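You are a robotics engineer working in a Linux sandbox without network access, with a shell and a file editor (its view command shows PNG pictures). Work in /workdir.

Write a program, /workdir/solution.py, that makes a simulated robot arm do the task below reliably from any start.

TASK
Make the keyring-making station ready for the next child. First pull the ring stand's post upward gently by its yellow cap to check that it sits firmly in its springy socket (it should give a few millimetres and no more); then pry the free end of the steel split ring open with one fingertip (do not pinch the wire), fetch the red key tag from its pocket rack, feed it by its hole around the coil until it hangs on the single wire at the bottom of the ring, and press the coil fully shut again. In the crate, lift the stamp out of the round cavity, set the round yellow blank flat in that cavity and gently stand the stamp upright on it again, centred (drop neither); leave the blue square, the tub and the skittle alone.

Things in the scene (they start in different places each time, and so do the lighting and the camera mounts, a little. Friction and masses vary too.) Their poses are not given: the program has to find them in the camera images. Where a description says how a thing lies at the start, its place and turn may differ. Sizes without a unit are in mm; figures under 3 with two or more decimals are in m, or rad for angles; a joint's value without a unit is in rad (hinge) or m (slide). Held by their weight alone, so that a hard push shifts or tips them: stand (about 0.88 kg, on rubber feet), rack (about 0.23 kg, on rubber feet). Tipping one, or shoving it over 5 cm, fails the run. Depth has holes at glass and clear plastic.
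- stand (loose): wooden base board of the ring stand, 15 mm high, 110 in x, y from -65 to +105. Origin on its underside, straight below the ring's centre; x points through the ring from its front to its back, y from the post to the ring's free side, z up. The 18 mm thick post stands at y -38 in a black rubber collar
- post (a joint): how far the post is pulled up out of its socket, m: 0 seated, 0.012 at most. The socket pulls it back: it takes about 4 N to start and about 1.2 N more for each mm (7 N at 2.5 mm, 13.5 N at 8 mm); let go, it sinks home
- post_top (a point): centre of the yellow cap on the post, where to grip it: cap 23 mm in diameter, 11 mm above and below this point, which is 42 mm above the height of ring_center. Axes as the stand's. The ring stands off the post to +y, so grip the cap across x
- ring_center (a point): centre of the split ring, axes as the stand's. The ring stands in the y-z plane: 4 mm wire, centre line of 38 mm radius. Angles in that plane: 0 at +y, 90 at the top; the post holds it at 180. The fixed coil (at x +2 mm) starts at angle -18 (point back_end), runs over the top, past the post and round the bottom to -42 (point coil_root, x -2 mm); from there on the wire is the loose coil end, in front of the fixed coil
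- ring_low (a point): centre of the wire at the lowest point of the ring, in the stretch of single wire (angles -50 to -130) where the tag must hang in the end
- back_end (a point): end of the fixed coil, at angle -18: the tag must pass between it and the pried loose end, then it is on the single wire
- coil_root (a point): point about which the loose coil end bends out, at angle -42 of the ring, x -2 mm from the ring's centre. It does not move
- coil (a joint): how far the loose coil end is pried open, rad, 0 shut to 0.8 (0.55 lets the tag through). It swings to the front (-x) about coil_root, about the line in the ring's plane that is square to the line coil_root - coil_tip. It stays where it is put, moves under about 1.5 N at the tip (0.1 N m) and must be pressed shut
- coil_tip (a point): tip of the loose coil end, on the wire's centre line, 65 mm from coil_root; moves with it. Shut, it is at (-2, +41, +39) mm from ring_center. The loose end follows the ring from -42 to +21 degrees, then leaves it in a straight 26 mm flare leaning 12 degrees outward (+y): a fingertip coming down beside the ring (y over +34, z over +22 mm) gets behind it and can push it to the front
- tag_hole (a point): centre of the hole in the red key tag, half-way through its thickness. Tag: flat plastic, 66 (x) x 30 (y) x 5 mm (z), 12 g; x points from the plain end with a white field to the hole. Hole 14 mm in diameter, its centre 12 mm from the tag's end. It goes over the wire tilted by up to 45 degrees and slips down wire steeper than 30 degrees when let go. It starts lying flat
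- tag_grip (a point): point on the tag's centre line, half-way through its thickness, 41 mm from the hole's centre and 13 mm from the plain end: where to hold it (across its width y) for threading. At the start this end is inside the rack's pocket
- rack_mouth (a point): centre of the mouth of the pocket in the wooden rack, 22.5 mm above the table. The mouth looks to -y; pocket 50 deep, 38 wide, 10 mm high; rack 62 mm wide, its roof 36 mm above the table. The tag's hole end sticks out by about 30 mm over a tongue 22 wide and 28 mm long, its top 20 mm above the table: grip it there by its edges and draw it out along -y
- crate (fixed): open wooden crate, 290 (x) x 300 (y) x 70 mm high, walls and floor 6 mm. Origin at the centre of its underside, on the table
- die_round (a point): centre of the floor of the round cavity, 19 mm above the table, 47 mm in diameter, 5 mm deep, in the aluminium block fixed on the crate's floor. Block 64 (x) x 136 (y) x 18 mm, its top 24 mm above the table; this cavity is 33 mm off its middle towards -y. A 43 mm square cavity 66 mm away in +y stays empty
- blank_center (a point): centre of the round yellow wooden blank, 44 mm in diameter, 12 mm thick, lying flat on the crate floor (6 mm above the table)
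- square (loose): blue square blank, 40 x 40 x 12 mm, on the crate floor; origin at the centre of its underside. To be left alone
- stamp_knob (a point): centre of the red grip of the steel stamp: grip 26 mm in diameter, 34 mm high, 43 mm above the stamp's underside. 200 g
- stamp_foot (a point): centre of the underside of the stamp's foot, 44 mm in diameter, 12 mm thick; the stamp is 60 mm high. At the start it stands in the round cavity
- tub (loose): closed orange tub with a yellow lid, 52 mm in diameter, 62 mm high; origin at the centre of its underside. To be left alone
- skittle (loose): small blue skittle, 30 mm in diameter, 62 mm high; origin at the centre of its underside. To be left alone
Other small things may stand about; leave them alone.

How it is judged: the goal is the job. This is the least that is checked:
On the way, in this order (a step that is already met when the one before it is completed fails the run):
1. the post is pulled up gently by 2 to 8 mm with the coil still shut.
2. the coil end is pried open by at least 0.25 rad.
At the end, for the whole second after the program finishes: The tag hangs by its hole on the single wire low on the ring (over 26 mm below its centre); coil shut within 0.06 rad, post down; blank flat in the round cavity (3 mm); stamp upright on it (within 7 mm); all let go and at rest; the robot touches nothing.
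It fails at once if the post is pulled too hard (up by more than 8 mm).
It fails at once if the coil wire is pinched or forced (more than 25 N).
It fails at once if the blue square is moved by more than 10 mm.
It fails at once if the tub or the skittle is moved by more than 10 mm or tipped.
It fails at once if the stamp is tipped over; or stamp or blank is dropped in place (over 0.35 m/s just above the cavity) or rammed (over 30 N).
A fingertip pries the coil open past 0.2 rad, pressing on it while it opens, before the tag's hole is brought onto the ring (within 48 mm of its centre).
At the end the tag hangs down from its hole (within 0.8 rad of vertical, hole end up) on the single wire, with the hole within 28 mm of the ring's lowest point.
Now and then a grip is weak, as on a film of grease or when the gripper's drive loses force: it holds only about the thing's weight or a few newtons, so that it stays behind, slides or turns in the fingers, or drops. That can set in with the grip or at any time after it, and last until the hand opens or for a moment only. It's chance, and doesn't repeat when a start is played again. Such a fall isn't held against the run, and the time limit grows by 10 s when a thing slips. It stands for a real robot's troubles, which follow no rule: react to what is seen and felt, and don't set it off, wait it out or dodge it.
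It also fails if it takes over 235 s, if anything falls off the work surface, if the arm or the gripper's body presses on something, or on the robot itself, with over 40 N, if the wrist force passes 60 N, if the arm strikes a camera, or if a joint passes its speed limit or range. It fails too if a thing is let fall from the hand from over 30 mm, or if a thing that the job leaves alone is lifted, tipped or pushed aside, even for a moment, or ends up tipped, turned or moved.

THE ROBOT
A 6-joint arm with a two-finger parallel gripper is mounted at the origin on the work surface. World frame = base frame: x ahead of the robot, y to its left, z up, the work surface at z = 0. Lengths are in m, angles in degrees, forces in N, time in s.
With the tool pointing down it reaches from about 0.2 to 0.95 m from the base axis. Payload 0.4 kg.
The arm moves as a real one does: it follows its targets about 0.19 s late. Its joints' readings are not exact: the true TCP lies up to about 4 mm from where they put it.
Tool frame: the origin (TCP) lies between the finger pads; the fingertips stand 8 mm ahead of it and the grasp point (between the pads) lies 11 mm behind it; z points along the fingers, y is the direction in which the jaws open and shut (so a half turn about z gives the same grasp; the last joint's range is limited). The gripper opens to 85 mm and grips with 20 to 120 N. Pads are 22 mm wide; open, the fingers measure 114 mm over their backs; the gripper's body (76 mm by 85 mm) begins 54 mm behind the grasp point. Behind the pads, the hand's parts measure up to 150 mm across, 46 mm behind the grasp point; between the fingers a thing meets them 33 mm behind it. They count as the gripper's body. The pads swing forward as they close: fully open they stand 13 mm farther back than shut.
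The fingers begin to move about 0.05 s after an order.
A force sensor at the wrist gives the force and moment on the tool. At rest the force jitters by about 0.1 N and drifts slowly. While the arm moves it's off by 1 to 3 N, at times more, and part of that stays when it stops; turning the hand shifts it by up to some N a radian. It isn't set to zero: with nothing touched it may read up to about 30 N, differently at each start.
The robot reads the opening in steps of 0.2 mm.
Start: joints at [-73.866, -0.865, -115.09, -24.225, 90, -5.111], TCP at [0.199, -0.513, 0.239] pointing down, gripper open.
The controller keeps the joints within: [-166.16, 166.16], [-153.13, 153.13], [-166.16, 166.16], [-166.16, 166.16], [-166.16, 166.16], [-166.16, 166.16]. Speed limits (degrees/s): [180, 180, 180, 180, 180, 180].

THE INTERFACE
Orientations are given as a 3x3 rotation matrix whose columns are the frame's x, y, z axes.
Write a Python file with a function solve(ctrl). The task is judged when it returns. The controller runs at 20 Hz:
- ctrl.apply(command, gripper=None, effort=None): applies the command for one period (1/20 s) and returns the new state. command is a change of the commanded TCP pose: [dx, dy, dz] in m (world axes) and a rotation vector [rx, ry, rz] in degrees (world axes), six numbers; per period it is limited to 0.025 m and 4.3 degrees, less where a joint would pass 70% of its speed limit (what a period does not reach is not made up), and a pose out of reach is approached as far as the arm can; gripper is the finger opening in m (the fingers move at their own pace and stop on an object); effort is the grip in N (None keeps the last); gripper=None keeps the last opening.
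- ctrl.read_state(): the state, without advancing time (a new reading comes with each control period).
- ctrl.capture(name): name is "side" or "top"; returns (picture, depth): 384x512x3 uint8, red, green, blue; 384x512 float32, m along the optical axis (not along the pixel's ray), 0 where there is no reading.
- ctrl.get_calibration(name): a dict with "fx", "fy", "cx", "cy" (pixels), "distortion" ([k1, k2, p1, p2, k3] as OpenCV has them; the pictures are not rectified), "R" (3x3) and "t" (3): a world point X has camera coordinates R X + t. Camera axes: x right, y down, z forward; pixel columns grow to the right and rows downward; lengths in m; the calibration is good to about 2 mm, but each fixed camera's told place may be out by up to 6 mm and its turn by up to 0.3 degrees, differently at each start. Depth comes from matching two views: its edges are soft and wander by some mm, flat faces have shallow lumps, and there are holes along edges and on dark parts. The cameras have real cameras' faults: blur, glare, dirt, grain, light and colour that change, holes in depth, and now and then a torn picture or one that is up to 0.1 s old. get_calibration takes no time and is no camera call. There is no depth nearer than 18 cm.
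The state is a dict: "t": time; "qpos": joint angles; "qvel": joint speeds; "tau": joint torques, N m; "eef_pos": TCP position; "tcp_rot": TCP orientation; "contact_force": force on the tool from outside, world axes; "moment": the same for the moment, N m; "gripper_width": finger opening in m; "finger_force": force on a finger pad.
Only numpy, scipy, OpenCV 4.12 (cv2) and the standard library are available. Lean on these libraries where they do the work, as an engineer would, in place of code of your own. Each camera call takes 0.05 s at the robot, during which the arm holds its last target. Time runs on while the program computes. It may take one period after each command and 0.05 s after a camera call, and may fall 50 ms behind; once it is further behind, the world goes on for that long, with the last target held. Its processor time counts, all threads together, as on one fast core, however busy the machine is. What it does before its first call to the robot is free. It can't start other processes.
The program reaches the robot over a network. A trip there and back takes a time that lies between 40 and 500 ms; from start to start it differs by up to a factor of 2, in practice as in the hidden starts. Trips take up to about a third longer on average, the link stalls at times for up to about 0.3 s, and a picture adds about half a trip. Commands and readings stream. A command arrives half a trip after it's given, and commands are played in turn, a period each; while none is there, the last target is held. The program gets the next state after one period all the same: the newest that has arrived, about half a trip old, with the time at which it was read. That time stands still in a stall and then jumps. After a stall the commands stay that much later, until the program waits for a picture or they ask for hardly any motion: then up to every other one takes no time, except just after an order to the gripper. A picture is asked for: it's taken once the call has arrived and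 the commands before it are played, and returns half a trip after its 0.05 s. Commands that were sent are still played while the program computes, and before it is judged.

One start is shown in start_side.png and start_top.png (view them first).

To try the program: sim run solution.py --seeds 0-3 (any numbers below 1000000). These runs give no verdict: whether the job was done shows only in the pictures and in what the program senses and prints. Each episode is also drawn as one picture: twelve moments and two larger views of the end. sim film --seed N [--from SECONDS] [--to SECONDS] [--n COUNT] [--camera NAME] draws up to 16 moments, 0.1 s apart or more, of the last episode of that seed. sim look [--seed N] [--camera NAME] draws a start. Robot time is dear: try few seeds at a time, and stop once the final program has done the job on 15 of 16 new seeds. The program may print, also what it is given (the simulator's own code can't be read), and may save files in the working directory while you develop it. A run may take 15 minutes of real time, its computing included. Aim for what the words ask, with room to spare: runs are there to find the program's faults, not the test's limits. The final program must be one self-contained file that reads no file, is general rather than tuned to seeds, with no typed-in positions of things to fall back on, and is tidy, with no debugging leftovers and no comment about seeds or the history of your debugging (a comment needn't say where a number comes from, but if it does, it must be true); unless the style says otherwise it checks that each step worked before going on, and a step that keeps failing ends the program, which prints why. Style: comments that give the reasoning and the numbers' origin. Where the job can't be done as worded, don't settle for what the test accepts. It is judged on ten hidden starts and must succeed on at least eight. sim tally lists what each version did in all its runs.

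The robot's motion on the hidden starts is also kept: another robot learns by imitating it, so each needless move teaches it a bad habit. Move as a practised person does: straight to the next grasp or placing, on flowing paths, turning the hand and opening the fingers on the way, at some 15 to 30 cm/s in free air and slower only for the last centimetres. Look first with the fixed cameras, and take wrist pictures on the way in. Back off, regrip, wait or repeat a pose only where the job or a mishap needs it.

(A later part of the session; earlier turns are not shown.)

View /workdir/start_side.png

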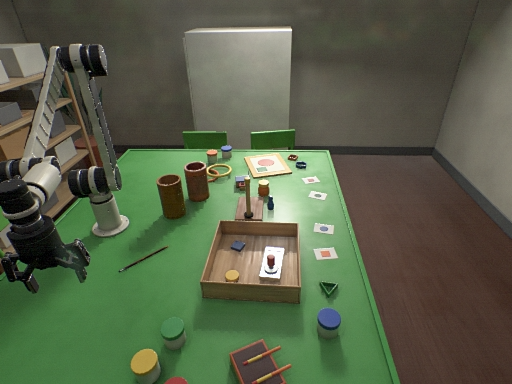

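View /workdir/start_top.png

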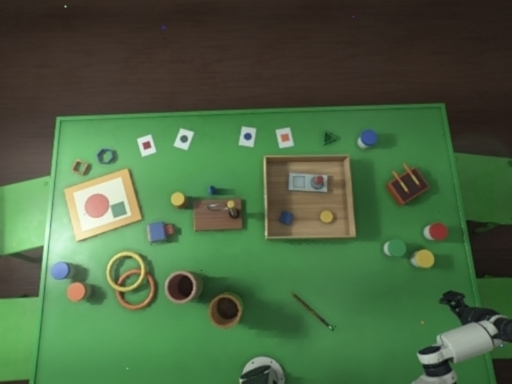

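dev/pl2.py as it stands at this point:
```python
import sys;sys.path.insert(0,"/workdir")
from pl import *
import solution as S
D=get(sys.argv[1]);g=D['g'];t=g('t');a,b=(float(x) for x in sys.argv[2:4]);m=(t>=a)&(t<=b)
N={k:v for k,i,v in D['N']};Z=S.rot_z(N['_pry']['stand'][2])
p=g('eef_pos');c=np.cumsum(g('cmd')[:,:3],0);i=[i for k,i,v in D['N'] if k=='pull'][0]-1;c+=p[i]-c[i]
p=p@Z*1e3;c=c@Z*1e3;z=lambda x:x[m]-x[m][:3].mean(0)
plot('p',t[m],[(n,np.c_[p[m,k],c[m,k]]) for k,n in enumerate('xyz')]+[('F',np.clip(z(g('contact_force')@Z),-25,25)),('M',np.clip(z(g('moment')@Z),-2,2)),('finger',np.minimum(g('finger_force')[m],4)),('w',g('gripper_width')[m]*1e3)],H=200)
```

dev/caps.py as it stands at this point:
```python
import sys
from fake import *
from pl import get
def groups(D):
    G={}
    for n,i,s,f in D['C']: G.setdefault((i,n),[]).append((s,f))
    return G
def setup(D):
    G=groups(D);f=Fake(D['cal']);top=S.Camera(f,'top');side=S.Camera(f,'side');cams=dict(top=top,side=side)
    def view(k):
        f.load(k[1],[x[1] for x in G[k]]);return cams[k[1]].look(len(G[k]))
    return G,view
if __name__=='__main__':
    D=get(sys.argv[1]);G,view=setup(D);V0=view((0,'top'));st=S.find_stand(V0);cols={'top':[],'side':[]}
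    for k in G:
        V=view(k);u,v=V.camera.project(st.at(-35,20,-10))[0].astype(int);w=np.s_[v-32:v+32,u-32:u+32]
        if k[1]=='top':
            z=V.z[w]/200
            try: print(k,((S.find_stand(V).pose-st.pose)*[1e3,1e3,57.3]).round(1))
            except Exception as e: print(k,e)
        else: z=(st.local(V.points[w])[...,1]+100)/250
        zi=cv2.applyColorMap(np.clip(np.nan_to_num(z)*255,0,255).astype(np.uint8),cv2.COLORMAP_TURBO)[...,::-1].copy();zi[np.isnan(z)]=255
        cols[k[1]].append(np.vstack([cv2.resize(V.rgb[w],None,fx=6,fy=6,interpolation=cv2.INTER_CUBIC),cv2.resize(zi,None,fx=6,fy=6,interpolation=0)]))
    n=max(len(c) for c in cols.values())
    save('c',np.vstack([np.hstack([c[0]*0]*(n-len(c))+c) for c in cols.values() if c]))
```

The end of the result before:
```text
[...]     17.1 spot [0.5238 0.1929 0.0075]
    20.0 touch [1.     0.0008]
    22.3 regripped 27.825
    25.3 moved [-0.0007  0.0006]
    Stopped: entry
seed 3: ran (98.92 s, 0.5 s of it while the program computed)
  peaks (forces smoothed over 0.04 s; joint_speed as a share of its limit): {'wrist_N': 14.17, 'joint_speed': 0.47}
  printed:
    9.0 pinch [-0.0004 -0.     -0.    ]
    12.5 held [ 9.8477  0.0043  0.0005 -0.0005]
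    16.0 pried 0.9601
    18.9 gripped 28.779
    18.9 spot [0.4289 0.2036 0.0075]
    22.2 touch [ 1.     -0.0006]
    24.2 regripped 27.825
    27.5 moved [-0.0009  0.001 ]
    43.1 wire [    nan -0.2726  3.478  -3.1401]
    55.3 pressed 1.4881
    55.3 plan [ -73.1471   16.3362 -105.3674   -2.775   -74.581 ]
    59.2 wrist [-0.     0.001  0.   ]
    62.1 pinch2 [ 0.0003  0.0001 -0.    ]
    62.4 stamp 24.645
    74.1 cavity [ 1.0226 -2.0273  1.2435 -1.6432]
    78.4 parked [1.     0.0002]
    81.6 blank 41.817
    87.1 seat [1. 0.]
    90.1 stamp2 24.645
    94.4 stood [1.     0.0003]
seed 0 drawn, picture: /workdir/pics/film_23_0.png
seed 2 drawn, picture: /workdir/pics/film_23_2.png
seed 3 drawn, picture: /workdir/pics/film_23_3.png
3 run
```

```bash
cd /workdir/dev; python3 pl2.py p0 8.6 12.6; python3 -W ignore caps.py p0
```

View /workdir/pics/p.png

View /workdir/pics/c.png

```text
(0, 'top') [0. 0. 0.]
(79, 'top') the ring stand is not in sight
(487, 'top') [ 0.1 -0.5  0.1]
(526, 'top') [ 0.8 -0.3  0. ]
```

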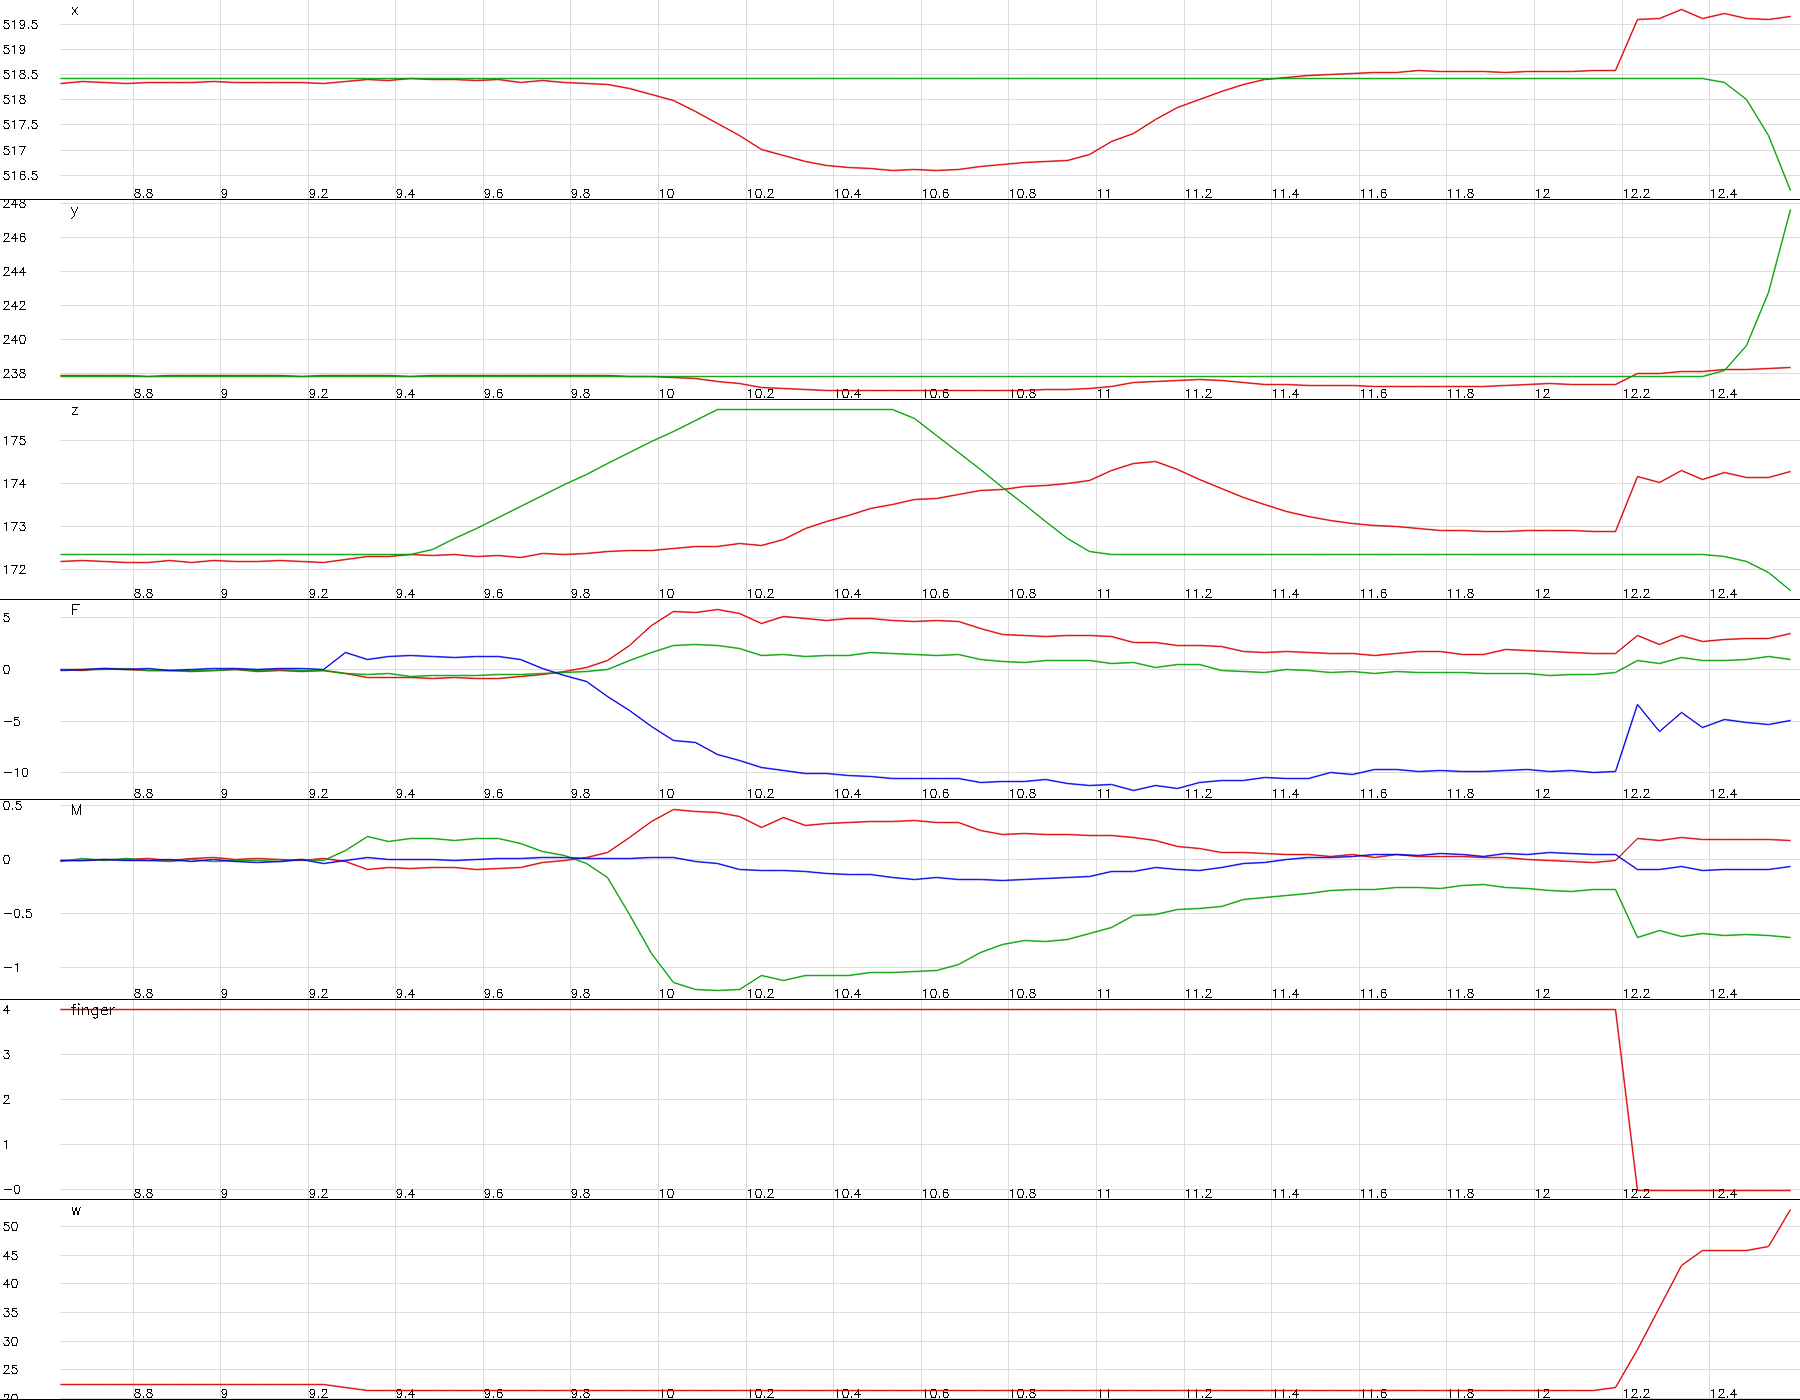

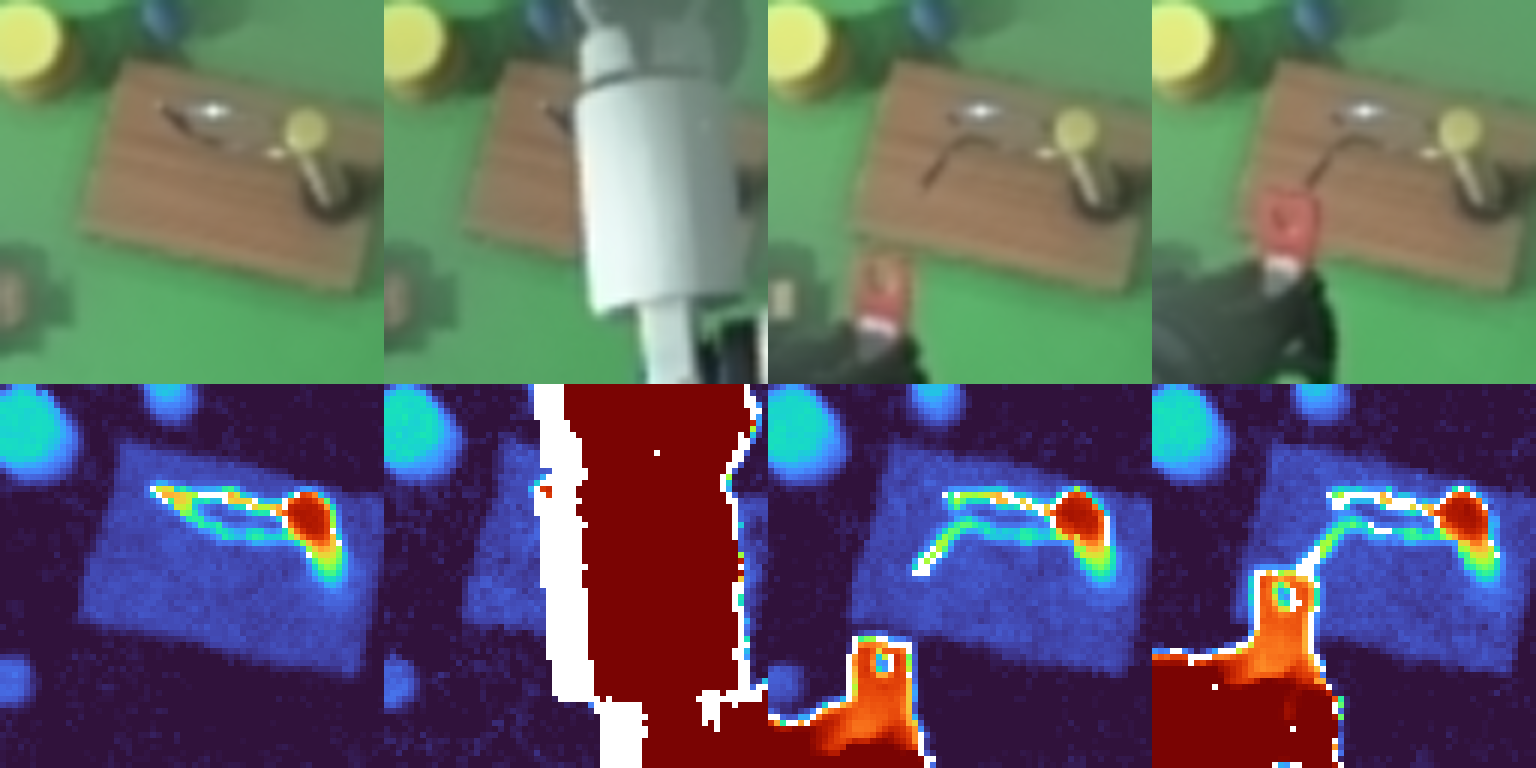

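```bash
cd /workdir/dev; cat > t9.py <<'E'
from caps import *
from scipy.special import ndtr
from scipy.optimize import least_squares
from scipy import ndimage
np.set_printoptions(precision=1,suppress=True,linewidth=200)
MM=1e-3
class F(S.Frame):
    def __init__(s,o,R): s.origin,s.rot=o,R
def measure(V,tag):
    loc=tag.local(V.points);x,y,z=np.moveaxis(loc,-1,0)
    face=(x>-24)&(x<-10)&(abs(y)<9)&(abs(z)<20)|((x>-24)&(x<7)&(abs(y)<11)&(abs(z)<20)&False)
    h=np.median(z[face])
    top=F(tag.origin+tag.rot[:,2]*h*MM,tag.rot);xy=V.on_plane(top);m=(xy[...,0]>-20)&(xy[...,0]<24)&(abs(xy[...,1])<26)
    plane=top.at(np.dstack([xy,0*x]))[...,2]/MM
    def alpha(p,xy,b):
        q=xy-p[:2];return ndtr((12-q[:,0])/b)*ndtr((15-abs(q[:,1]))/b)*ndtr((np.linalg.norm(q,axis=1)-7)/b)
    md=m&np.isfinite(V.z);sig=np.clip((V.z-8)/(plane-8),0,1)[md]
    d=least_squares(lambda p:alpha(p,xy[md],p[2])-sig,[0,0,2.],loss='soft_l1',f_scale=.2).x
    def res(p):
        A=np.c_[np.ones(m.sum()),xy[m],alpha(p,xy[m],2.4)];g=V.rgb[m][:,1];return g-A@np.linalg.lstsq(A,g,rcond=None)[0]
    c=least_squares(res,d[:2],loss='soft_l1',f_scale=8)
    return np.r_[d[:2],h-2.5],d[2],c.x,c.fun.std()
def coil(V,st):
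    sig=np.where(np.isnan(V.z),1,np.clip((V.z-25)/70,0,1)).astype(np.float32)
    o=[]
    for a in np.arange(.4,.9,.01):
        line=S.wire_line(a);u=(line[0]-line[1])/26;P=st.at(line[0]+np.outer(np.r_[np.linspace(-12,0,7),np.linspace(4,16,7)],u));uv=V.camera.project(P)
        v=ndimage.map_coordinates(sig,uv.T[::-1],order=1);o.append((v[:7].mean()-v[7:].mean(),a))
    return np.array(max(o))*[1,100]
if __name__=='__main__':
  for n in sys.argv[1:]:
    D=get(n);G,view=setup(D);view((0,'top'));N={k:(i,v) for k,i,v in D['N']}
    for k in('front','hover'):
        if k not in N or (N[k][0],'top') not in G: continue
        i=N[k][0];v=N['_'+k][1];V=view((i,'top'));s=G[i,'top'][-1][0]
        tag=F(s['eef_pos']+v['error']+s['tcp_rot']@v['hole'],s['tcp_rot']@S.hand_down(0))
        print(n,k,*[np.round(x,1) for x in measure(V,tag)],'coil',coil(V,S.find_stand(V)) if k=='front' else N.get('wire',(0,0))[1])
E
python3 -W ignore t9.py r1 p0 p2 p3
```

```text
r1 front [-0.1 -0.7 -1.7] 1.6 [-4.1 -1. ] 20.7 coil [ 0.9 74. ]
r1 hover [ 1.6 -1.2 -2.3] 2.5 [-3.6 -0.5] 5.0 coil 0
p0 front [-6.   1.2 -1.4] 2.1 [ 2.8 -0.5] 8.2 coil [ 0.9 68. ]
p0 hover [-2.2  1.7 -0.6] 2.5 [-2.1 -2.8] 8.2 coil 0
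p2 front [-4.8  1.2 -3.9] 1.6 [-4.8 -0.2] 8.1 coil [ 0.8 70. ]
p2 hover [-4.7  0.6 -3.7] 2.1 [-7.3 -0.1] 5.4 coil 0
p3 front [-0.8  2.2 -2.9] 1.8 [ 4.7 -0.1] 13.5 coil [ 0.8 68. ]
p3 hover [-0.6  0.5 -1.3] 2.1 [-1.8 -0.7] 7.2 coil [nan, np.float64(-0.27263865389119535), np.float64(3.4780150387846125), np.float64(-3.1401204107260123)]
```

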